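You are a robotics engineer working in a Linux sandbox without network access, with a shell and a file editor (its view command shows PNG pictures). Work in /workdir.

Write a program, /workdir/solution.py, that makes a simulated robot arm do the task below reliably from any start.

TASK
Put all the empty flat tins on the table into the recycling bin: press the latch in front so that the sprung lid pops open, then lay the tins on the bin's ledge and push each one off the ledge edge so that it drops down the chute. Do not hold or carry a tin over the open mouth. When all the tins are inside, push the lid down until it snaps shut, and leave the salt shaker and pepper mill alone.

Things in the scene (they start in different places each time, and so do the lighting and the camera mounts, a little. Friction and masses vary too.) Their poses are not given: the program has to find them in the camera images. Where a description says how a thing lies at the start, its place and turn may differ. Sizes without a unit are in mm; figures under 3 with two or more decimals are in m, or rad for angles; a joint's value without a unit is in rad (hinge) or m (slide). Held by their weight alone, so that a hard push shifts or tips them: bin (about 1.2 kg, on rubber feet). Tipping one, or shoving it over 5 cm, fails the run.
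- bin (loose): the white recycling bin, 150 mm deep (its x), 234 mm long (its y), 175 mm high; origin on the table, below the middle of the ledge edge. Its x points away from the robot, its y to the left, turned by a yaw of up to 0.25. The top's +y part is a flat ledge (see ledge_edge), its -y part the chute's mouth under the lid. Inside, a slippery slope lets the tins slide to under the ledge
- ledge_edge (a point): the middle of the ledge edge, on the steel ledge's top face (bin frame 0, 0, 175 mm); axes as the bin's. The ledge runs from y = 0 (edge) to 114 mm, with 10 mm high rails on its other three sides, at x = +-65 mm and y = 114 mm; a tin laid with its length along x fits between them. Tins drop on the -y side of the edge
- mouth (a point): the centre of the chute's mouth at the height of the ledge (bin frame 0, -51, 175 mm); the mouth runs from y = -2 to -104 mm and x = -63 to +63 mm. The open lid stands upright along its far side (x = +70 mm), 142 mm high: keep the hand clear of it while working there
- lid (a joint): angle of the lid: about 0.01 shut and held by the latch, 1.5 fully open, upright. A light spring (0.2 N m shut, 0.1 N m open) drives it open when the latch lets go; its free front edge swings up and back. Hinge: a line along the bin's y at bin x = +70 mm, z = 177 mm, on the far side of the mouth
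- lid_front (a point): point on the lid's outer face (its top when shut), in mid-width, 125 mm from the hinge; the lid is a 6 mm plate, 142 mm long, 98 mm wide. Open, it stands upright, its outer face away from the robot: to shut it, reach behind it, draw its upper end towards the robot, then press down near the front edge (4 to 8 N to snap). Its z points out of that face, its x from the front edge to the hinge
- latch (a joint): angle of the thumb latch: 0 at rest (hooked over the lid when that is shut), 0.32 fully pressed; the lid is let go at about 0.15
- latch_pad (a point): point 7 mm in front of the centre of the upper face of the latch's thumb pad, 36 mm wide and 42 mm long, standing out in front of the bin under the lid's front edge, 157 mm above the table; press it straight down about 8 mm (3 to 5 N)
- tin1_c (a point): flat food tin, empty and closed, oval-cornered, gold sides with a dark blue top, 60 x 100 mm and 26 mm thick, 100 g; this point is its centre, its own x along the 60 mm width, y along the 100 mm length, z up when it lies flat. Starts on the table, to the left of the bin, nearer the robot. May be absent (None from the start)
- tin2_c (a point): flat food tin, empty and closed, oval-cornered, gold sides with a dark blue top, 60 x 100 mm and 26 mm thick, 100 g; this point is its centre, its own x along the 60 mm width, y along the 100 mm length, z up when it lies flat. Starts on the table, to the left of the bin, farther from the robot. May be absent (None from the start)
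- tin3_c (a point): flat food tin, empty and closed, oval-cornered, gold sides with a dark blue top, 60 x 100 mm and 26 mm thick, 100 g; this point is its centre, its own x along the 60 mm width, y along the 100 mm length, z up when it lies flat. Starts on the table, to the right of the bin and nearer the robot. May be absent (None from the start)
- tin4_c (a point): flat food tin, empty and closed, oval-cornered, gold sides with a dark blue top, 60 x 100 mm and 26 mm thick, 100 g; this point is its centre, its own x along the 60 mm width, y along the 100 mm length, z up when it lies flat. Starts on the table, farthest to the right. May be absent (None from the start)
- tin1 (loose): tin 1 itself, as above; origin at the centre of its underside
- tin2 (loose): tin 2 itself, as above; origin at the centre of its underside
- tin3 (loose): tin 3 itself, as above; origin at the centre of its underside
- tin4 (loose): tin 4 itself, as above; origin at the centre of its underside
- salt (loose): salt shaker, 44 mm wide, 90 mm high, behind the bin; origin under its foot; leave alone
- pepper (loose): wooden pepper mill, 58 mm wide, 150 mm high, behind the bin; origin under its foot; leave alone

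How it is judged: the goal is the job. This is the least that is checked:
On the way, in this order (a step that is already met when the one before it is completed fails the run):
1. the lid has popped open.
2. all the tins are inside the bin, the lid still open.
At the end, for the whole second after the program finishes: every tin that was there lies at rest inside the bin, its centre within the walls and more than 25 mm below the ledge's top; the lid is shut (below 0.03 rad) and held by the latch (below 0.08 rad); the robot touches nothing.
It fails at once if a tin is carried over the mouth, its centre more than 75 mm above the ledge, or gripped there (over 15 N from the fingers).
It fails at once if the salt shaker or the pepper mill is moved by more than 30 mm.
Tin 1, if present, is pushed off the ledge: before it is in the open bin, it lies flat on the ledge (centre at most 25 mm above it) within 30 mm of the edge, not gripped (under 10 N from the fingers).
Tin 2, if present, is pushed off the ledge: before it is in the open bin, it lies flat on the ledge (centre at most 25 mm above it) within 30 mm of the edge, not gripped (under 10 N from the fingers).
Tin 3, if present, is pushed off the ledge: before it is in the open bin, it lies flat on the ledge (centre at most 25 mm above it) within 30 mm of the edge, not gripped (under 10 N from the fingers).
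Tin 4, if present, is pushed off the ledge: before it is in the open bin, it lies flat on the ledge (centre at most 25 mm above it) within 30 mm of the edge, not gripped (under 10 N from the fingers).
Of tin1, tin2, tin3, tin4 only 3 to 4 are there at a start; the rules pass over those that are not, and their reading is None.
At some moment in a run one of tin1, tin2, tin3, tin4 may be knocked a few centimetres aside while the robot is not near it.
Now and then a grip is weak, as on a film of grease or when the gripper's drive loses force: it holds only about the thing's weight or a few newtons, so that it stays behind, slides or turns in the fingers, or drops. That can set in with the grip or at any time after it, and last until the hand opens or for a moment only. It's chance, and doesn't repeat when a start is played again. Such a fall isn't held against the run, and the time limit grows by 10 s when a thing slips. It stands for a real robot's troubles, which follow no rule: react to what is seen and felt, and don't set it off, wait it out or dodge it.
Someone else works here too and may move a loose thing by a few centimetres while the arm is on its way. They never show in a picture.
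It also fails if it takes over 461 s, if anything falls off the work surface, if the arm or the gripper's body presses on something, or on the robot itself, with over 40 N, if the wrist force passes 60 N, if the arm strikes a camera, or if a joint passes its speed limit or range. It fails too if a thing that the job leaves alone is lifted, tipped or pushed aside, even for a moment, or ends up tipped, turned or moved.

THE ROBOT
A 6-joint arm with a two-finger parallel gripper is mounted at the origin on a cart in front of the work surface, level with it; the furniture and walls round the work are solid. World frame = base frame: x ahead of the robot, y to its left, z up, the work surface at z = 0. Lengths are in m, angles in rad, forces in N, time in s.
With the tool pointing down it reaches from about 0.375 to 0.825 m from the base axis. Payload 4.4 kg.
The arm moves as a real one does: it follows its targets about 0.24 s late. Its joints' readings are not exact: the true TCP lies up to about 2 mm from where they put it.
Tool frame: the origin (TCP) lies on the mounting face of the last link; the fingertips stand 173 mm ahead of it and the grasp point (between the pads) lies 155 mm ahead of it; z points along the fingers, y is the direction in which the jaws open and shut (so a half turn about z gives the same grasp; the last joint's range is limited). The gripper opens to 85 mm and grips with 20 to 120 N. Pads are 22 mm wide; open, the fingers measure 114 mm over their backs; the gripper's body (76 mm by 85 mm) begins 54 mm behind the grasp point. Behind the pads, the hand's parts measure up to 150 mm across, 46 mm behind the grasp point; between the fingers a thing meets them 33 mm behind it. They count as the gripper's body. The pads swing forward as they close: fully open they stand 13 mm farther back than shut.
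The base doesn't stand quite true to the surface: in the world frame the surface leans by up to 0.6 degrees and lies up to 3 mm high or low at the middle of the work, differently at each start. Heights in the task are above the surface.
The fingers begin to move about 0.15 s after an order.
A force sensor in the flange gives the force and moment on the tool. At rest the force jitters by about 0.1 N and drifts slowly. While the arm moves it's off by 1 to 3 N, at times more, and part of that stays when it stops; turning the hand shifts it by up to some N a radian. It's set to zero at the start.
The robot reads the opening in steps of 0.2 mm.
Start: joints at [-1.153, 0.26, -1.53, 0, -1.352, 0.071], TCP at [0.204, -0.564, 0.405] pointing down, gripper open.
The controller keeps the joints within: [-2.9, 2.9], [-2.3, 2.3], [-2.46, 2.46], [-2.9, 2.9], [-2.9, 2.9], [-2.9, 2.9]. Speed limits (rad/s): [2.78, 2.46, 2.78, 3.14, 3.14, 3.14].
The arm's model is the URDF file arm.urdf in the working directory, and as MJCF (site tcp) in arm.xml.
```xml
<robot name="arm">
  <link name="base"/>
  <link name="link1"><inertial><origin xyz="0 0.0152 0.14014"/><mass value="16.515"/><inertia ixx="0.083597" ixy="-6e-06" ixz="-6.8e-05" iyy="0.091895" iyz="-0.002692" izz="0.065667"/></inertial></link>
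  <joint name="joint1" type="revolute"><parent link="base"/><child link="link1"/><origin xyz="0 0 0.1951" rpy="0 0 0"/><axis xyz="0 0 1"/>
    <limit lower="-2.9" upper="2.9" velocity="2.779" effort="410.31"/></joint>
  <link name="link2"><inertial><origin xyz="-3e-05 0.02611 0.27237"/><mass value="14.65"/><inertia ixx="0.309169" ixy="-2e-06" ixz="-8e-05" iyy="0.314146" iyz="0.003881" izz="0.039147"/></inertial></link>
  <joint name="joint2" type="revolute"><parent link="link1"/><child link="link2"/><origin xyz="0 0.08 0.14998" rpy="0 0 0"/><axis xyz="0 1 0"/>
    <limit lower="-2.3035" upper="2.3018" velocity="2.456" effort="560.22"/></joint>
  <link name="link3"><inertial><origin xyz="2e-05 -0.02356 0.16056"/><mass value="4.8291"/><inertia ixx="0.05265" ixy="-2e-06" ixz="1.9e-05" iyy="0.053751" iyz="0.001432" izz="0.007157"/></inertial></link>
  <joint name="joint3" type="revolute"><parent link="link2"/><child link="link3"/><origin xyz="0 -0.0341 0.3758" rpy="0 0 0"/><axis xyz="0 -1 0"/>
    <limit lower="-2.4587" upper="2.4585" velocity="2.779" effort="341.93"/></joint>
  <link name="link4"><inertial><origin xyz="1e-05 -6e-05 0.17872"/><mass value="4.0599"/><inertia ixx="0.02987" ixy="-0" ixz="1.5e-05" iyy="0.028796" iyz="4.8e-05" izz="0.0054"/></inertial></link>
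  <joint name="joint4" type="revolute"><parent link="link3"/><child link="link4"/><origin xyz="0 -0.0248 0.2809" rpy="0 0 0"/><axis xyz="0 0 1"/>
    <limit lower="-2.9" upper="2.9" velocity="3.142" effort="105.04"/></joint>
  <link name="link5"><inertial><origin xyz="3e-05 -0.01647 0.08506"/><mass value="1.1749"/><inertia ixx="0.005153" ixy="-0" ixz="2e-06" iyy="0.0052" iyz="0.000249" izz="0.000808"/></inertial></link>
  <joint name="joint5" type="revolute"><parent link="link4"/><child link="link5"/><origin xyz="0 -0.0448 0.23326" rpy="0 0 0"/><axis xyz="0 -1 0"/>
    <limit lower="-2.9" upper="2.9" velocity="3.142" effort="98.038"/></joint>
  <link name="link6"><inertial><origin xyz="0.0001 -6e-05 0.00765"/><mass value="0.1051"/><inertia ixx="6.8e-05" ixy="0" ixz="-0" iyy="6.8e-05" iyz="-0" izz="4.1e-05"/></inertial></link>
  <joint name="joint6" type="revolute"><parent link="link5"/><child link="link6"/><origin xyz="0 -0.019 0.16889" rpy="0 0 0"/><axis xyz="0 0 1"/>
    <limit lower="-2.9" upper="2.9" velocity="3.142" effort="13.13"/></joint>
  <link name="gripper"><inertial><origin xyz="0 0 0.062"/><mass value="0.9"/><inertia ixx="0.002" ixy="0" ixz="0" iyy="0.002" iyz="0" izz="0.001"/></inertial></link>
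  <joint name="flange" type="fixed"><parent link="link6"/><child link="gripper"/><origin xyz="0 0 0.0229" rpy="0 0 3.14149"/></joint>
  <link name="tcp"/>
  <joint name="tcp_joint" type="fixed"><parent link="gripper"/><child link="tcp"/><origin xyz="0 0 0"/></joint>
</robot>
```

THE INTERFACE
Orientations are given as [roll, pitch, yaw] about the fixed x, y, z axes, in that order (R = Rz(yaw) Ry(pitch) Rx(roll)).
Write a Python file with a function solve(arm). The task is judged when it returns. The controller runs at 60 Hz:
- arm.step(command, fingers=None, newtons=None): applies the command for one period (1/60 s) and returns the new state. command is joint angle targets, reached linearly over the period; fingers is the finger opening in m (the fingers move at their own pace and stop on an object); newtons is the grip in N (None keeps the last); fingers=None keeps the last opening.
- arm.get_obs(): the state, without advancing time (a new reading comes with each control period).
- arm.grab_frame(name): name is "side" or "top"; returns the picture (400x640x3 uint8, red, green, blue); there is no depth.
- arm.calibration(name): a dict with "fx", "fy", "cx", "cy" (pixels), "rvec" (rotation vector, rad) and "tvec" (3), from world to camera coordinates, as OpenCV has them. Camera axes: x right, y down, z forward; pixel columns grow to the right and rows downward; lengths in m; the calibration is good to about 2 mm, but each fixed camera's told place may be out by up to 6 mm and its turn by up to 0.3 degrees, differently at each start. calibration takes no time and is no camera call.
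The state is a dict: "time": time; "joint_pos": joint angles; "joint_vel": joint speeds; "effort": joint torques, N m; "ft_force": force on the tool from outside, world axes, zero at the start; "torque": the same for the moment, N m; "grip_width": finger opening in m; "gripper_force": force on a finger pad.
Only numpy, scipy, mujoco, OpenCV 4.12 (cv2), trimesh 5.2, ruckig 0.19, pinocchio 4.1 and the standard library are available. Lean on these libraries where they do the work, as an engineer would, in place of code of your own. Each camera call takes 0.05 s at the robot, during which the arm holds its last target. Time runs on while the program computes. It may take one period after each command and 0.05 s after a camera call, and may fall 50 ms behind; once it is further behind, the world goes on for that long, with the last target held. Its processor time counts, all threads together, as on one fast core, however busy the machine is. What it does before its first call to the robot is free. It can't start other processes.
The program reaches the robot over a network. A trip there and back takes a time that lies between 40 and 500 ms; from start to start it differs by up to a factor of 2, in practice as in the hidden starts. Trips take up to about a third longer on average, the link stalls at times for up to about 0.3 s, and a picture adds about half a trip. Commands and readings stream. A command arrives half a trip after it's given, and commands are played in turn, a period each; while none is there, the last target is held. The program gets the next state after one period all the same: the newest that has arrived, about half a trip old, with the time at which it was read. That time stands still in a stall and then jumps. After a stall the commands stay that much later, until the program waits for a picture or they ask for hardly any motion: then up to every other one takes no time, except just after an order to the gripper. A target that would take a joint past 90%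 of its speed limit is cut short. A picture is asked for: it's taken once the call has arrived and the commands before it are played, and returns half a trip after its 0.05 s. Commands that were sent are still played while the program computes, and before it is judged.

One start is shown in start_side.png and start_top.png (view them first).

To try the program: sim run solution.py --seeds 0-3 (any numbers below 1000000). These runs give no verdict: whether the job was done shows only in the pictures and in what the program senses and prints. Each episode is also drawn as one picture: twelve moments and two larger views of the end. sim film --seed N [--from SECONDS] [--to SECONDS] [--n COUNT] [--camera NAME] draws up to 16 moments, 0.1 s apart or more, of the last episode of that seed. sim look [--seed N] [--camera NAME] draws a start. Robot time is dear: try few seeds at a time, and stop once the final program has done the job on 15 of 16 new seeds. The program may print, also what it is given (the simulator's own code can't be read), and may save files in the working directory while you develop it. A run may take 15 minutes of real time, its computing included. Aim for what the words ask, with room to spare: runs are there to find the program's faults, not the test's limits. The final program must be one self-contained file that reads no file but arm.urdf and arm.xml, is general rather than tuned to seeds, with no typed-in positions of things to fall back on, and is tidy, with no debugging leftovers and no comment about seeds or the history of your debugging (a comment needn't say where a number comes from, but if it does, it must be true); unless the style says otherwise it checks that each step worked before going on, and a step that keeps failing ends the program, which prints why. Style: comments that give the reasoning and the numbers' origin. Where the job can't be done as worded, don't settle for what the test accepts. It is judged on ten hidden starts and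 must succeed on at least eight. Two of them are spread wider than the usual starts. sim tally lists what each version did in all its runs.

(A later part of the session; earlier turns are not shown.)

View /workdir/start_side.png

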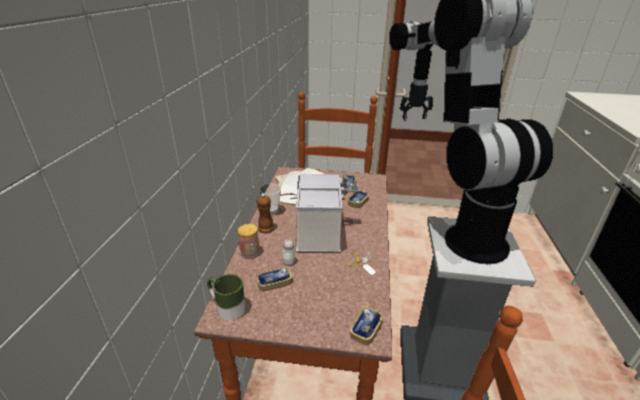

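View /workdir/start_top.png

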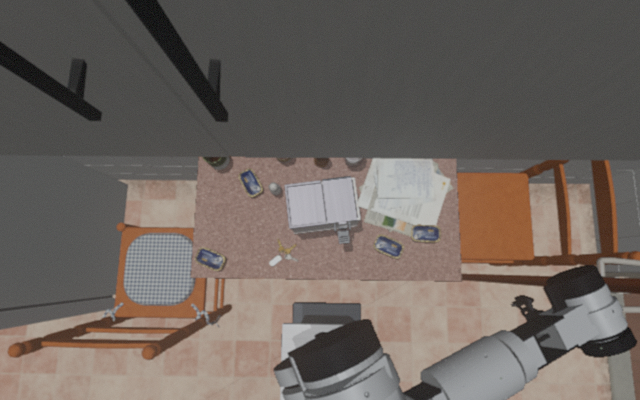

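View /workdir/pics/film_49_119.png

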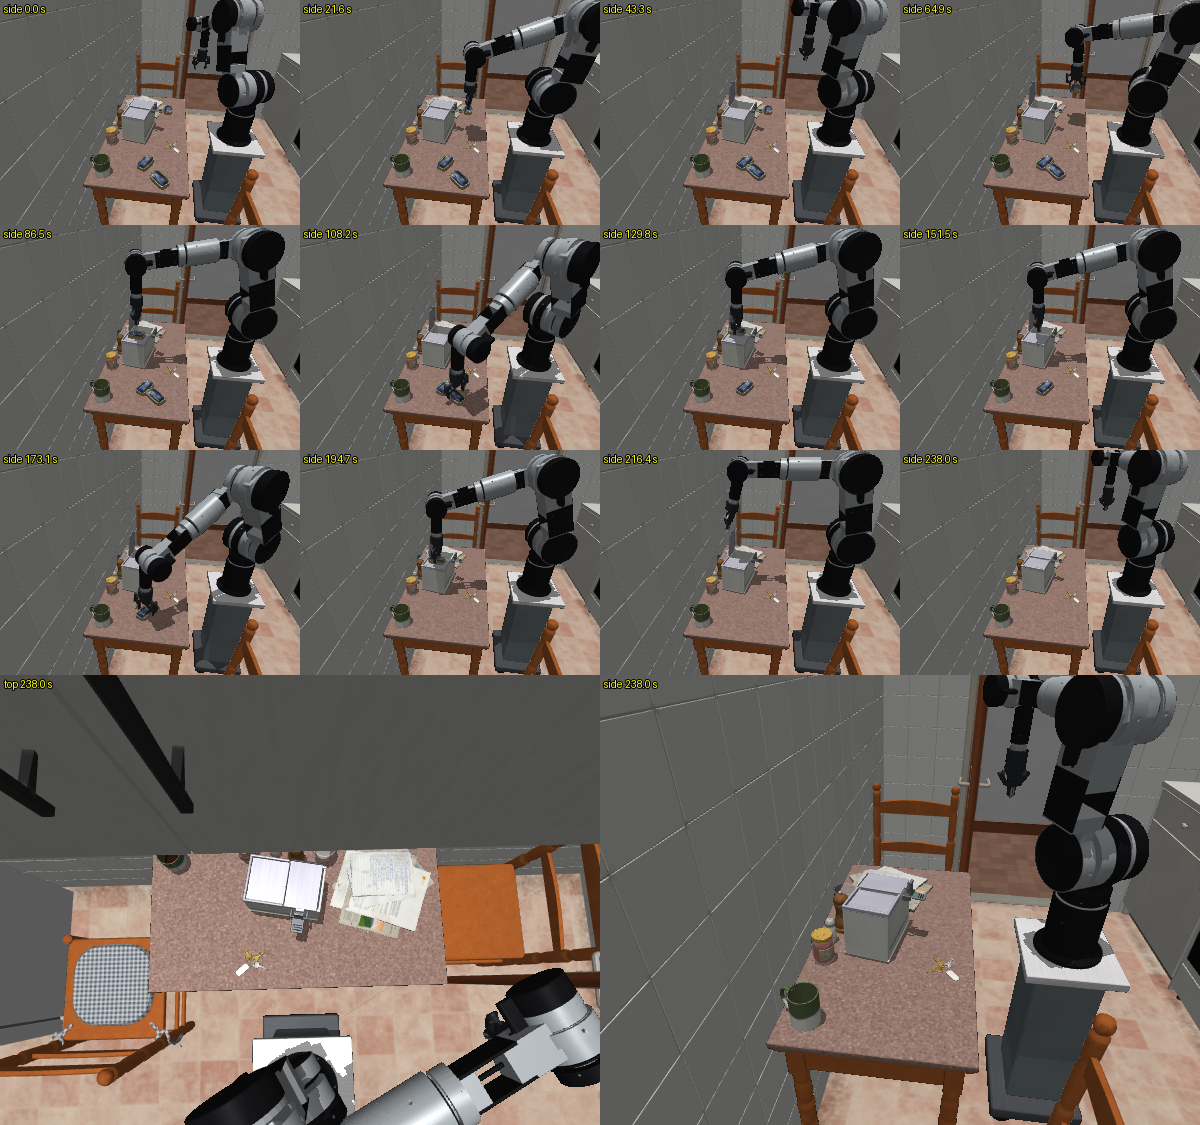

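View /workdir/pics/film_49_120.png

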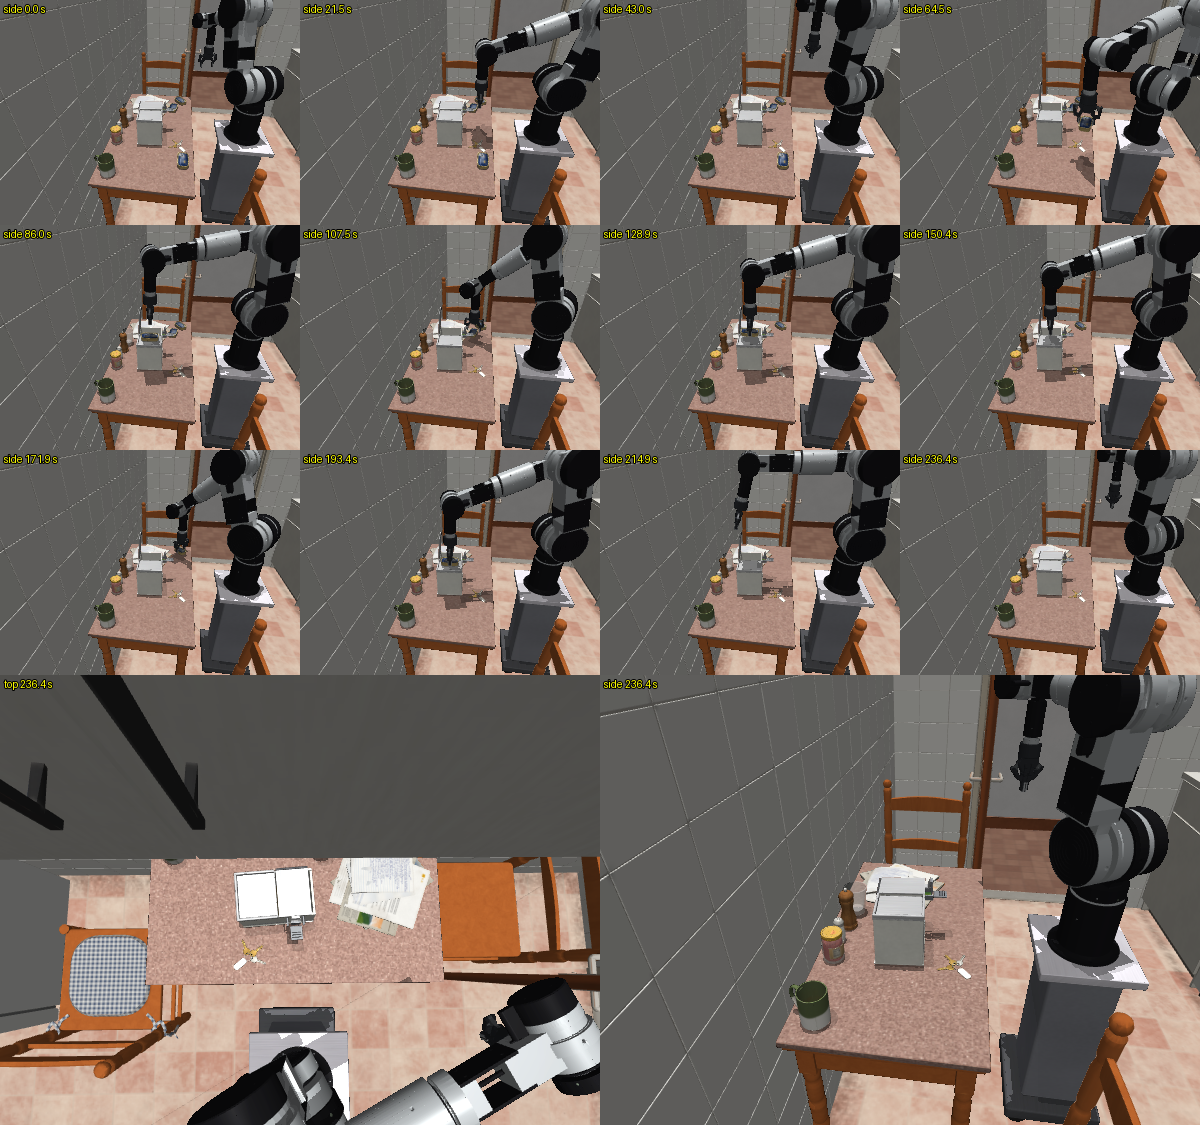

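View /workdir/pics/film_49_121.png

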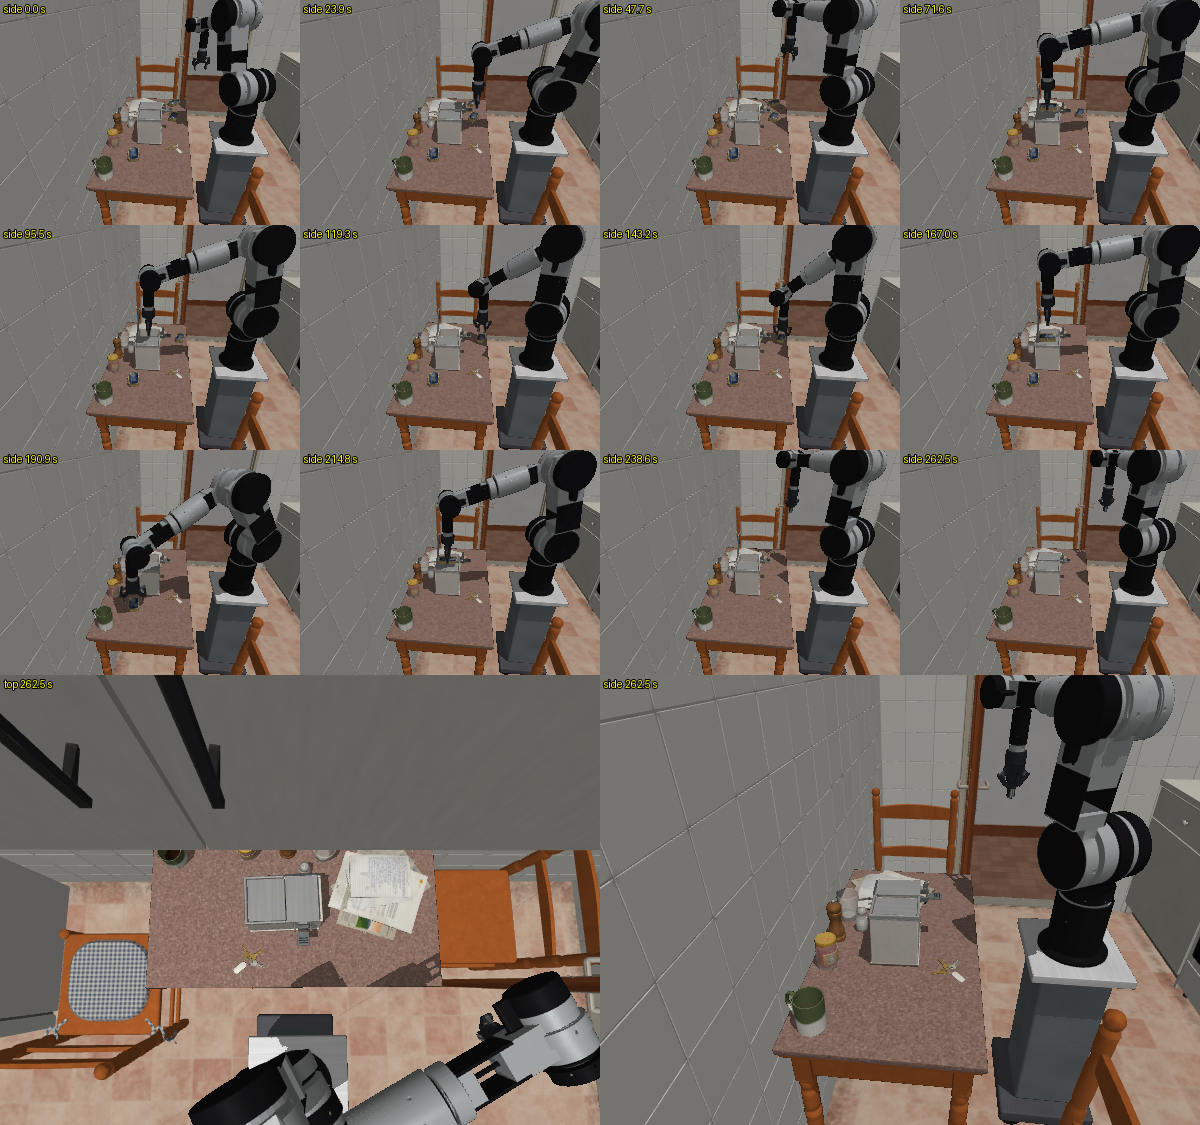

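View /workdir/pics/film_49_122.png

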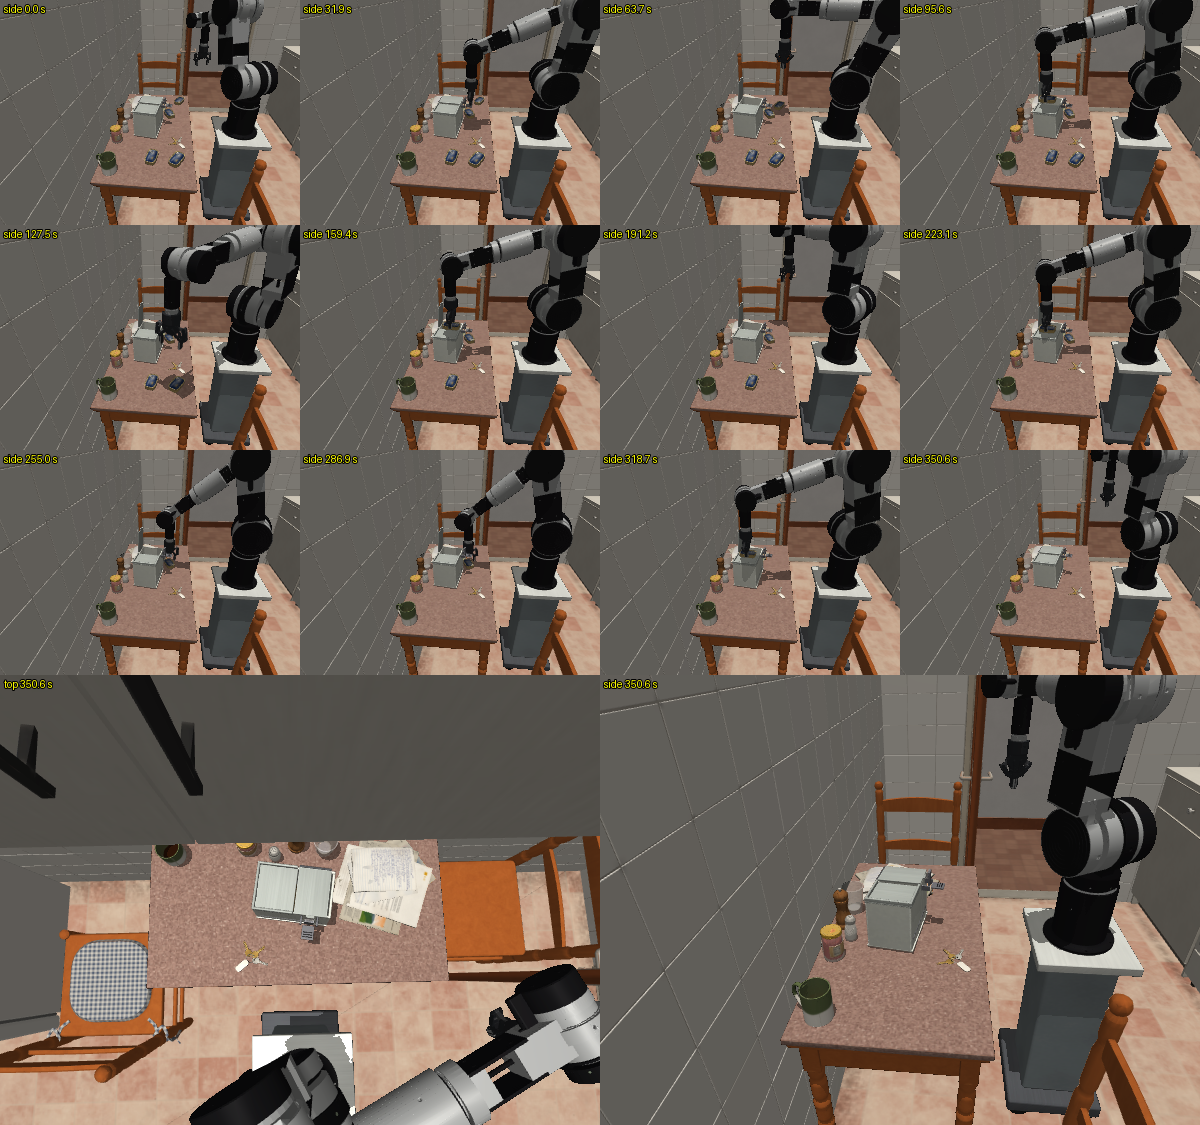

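```bash
cd /workdir && sim run solution.py --seeds 123-125 2>&1 | tee f7.txt; sim run solution.py --seeds 126-127 2>&1 | tee f8.txt
```

```text
seed 123: ran (233.73 s, 2.36 s of it while the program computed)
  peaks (forces smoothed over 0.04 s; joint_speed as a share of its limit): {'wrist_N': 24.27, 'joint_speed': 0.43}; upsets: ['tin1 was moved 18 mm at 63.1 s', 'tin3 knocked at 92.4 s']
  printed:
      14.3 s  top camera: fingers seen 3 times
      14.3 s  side camera: fingers seen 2 times
      17.5 s  bin at [ 0.606  0.137 -0.168], 3 tins
      40.2 s  the lid is open
      96.1 s  tins left: 2
     151.6 s  tins left: 1
     207.5 s  tins left: 0
     231.5 s  the lid is shut
     231.5 s  done
seed 124: ran (242.39 s, 2.57 s of it while the program computed)
  peaks (forces smoothed over 0.04 s; joint_speed as a share of its limit): {'wrist_N': 20.77, 'joint_speed': 0.44}; upsets: ['tin4 knocked at 25.6 s']
  printed:
      15.4 s  top camera: fingers seen 3 times
      15.4 s  side camera: fingers seen 2 times
      18.7 s  bin at [0.569 0.051 0.12 ], 3 tins
      43.2 s  the lid is open
     100.8 s  tins left: 2
     158.1 s  tins left: 1
     214.5 s  tins left: 0
     240.0 s  the lid is shut
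     240.0 s  done
seed 125: ran (239.32 s, 2.79 s of it while the program computed)
  peaks (forces smoothed over 0.04 s; joint_speed as a share of its limit): {'wrist_N': 20.86, 'joint_speed': 0.43}; upsets: ['tin1 was moved 32 mm at 45.6 s']
  printed:
      13.8 s  top camera: fingers seen 3 times
      13.8 s  side camera: fingers seen 2 times
      16.9 s  bin at [ 0.616  0.093 -0.16 ], 3 tins
      41.1 s  the lid is open
      46.9 s  the tin was moved
      52.9 s  tins left: 3
     107.4 s  tins left: 2
     159.5 s  tins left: 1
     213.8 s  tins left: 0
     237.1 s  the lid is shut
     237.1 s  done
seed 123 drawn, picture: /workdir/pics/film_52_123.png
seed 124 drawn, picture: /workdir/pics/film_52_124.png
seed 125 drawn, picture: /workdir/pics/film_52_125.png
3 run
seed 126: ran (311.42 s, 3.47 s of it while the program computed)
  peaks (forces smoothed over 0.04 s; joint_speed as a share of its limit): {'wrist_N': 23.92, 'joint_speed': 0.43}; upsets: ['tin1 knocked at 23.7 s', 'tin1 was moved 18 mm at 107.6 s']
  printed:
      16.0 s  top camera: fingers seen 3 times
      16.0 s  side camera: fingers seen 2 times
      19.4 s  bin at [0.574 0.025 0.24 ], 4 tins
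      44.4 s  the lid is open
     102.7 s  tins left: 3
     108.8 s  the tin was moved
     115.2 s  tins left: 3
     170.2 s  tins left: 2
     226.7 s  tins left: 1
     284.0 s  tins left: 0
     308.9 s  the lid is shut
     308.9 s  done
seed 127: ran (321.09 s, 4.15 s of it while the program computed)
  peaks (forces smoothed over 0.04 s; joint_speed as a share of its limit): {'wrist_N': 24.23, 'joint_speed': 0.57}; upsets: ['tin4 knocked at 29.7 s']
  printed:
      13.4 s  top camera: fingers seen 3 times
      13.4 s  side camera: fingers seen 2 times
      16.5 s  bin at [0.577 0.049 0.208], 4 tins
      40.5 s  the lid is open
      53.0 s  a finger met something on the way down
      57.6 s  tins left: 4
     110.2 s  tins left: 3
     162.9 s  tins left: 2
     215.6 s  tins left: 1
     215.6 s  no room to grip a tin as it lies: pushing it clear
     241.9 s  tins left: 1
     296.2 s  tins left: 0
     318.9 s  the lid is shut
     318.9 s  done
seed 126 drawn, picture: /workdir/pics/film_54_126.png
seed 127 drawn, picture: /workdir/pics/film_54_127.png
2 run
```

View /workdir/pics/film_52_123.png

View /workdir/pics/film_52_124.png

View /workdir/pics/film_52_125.png

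View /workdir/pics/film_54_126.png

View /workdir/pics/film_54_127.png

```bash
cd /workdir && sim tally | tail -4; cat f4.txt f5.txt f6.txt f7.txt f8.txt > all.txt; for p in "s  done" "knocked" "tin. was moved" "bin was moved .. mm" "slipped" "pushing it clear" "met something" "only " "giving up"; do echo "$p: $(grep -c "$p" all.txt)"; done; grep -o "seed [0-9]*: ran ([0-9.]*" all.txt
```

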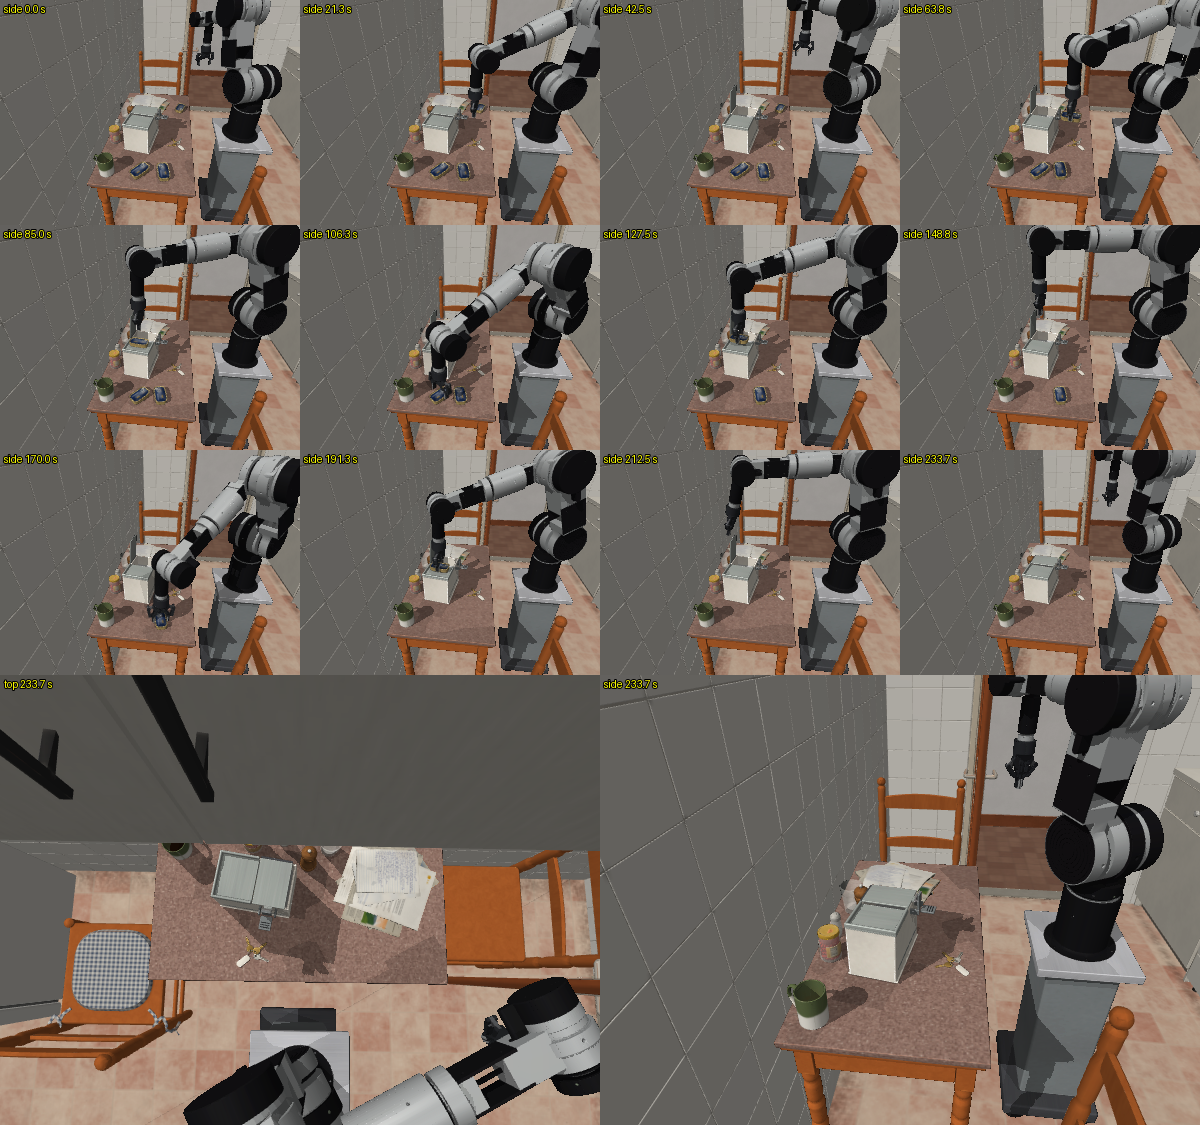

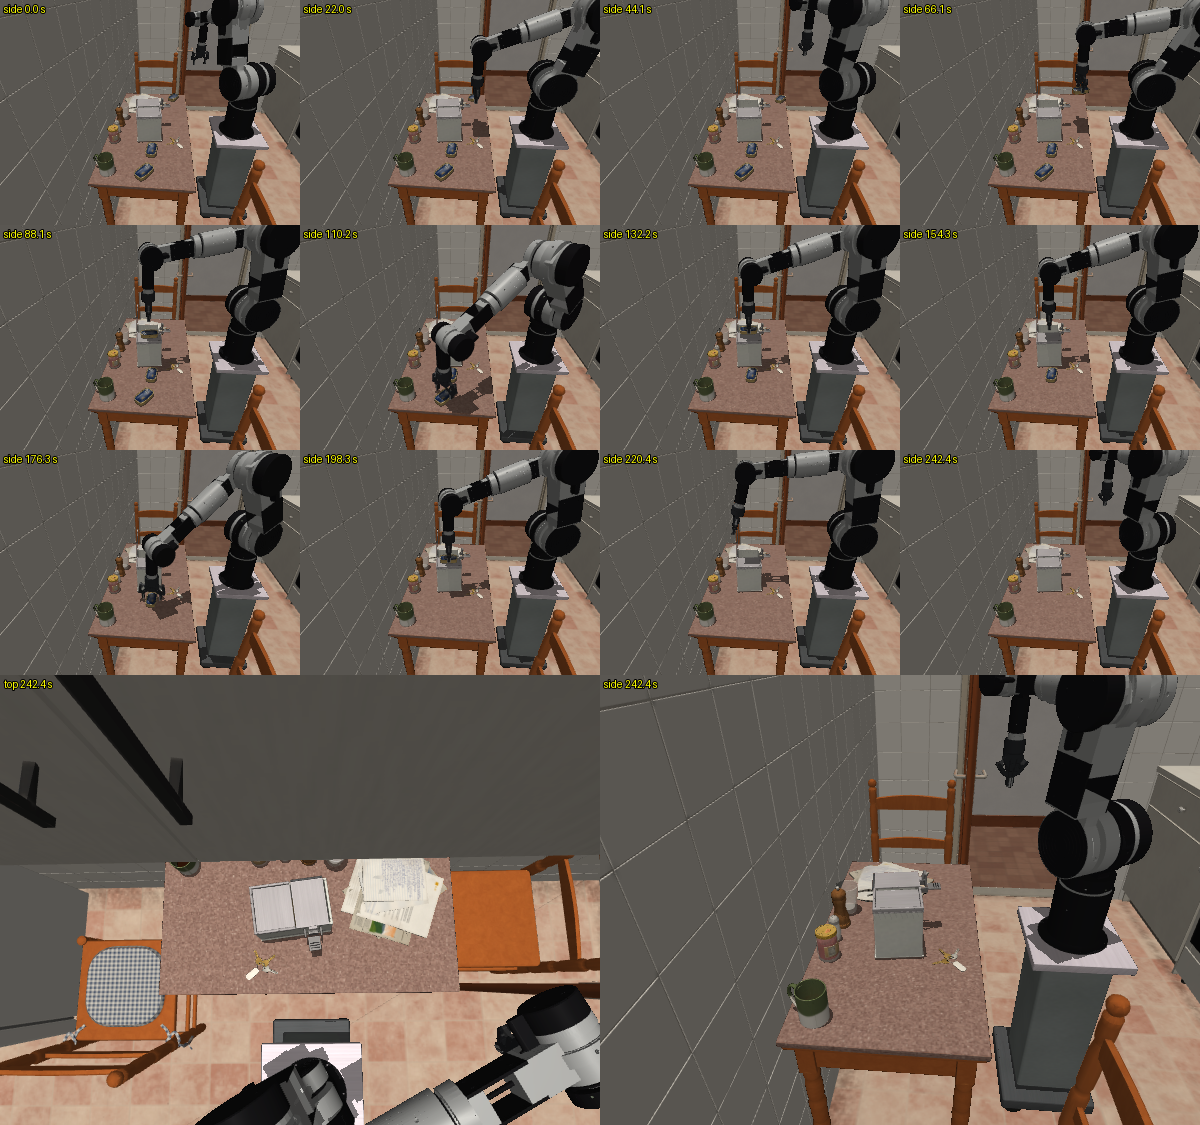

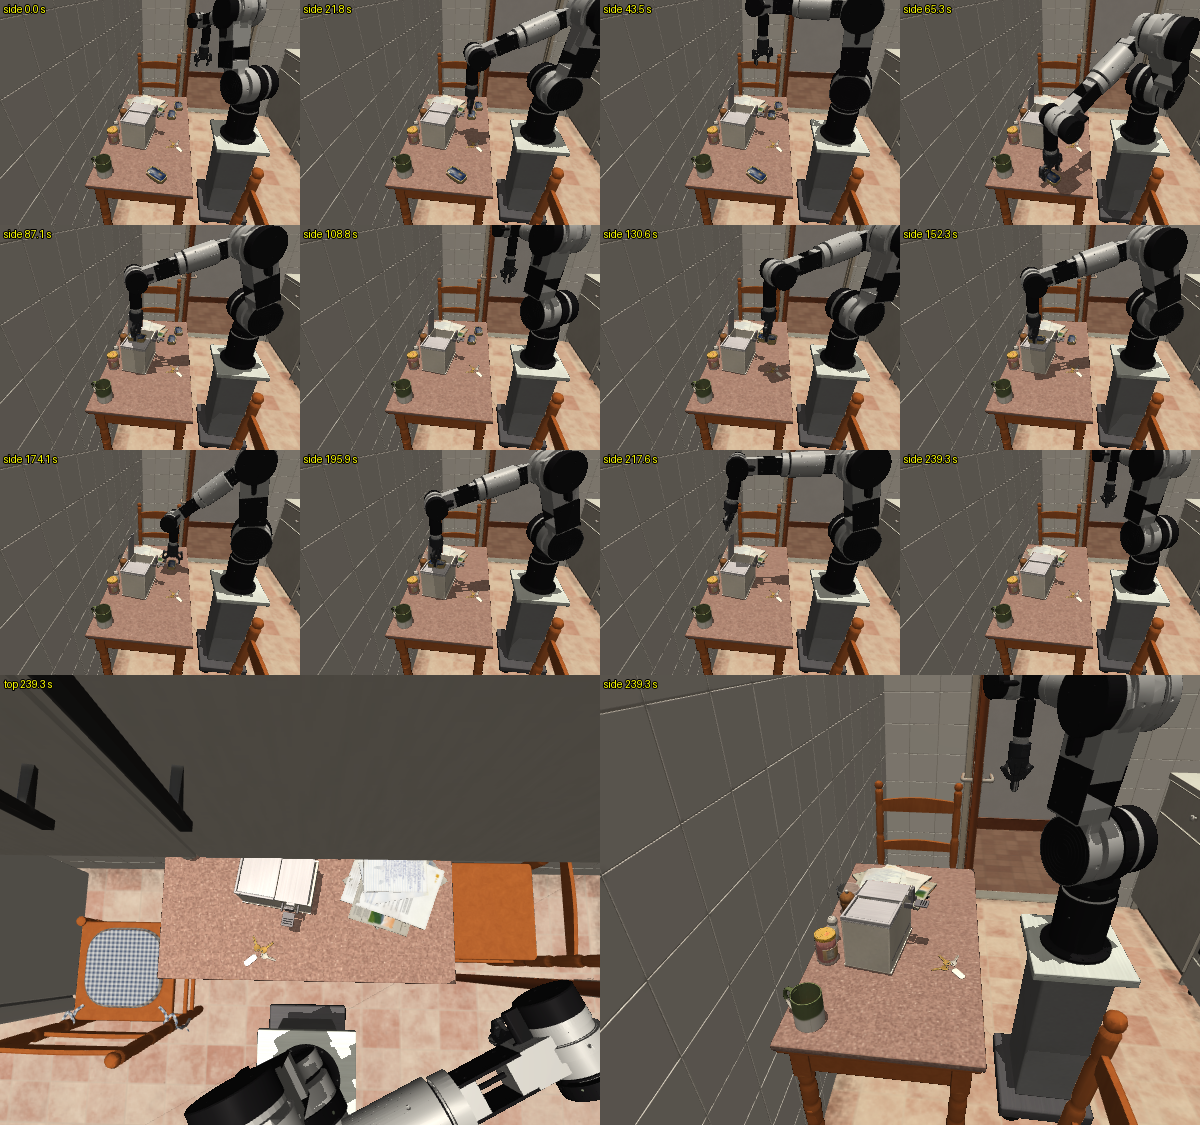

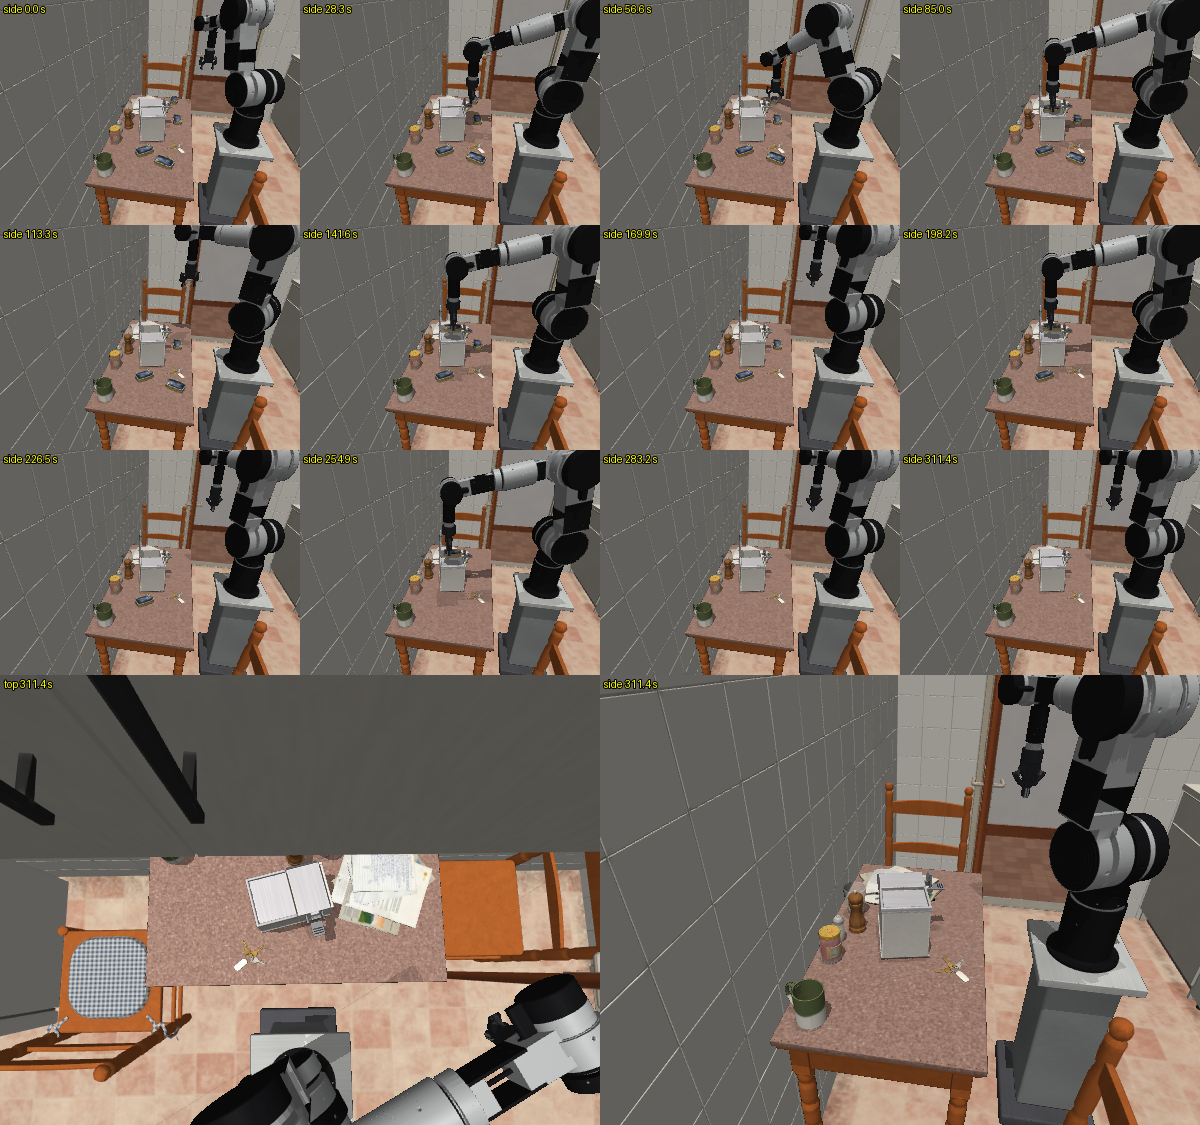

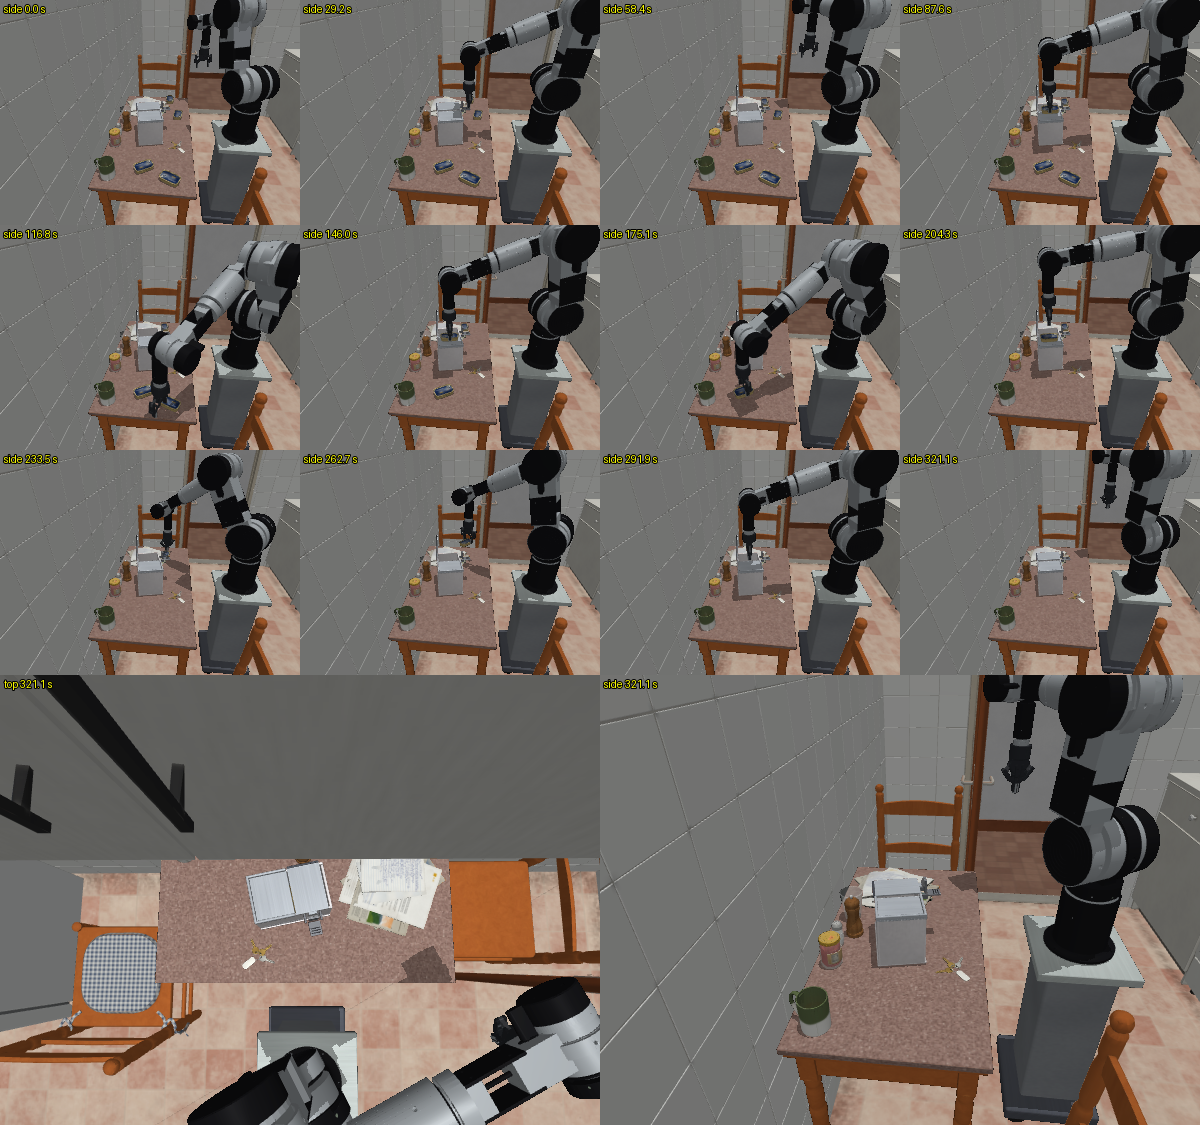

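```text
version 11, fault.py: 2 runs, on seeds 8,10; peak wrist force 22 N, highest fall 78 mm, largest shift of a thing to be left alone 0 mm
version 12, solution.py: 4 runs, on seeds 100-103; peak wrist force 27 N, highest fall 80 mm, largest shift of a thing to be left alone 0 mm
version 13, solution.py: 8 runs, on seeds 104-111; peak wrist force 25 N, highest fall 81 mm, largest shift of a thing to be left alone 0 mm
version 14, solution.py as it stands: 17 runs, on seeds 103,112-127; peak wrist force 28 N, highest fall 82 mm, largest shift of a thing to be left alone 0 mm
s  done: 17
knocked: 14
tin. was moved: 5
bin was moved .. mm: 3
slipped: 6
pushing it clear: 3
met something: 2
only : 0
giving up: 0
seed 103: ran (254.17
seed 112: ran (274.37
seed 113: ran (224.62
seed 114: ran (280.56
seed 115: ran (261.88
seed 116: ran (325.36
seed 117: ran (236.31
seed 118: ran (354.97
seed 119: ran (237.99
seed 120: ran (236.38
seed 121: ran (262.47
seed 122: ran (350.56
seed 123: ran (233.73
seed 124: ran (242.39
seed 125: ran (239.32
seed 126: ran (311.42
seed 127: ran (321.09
```

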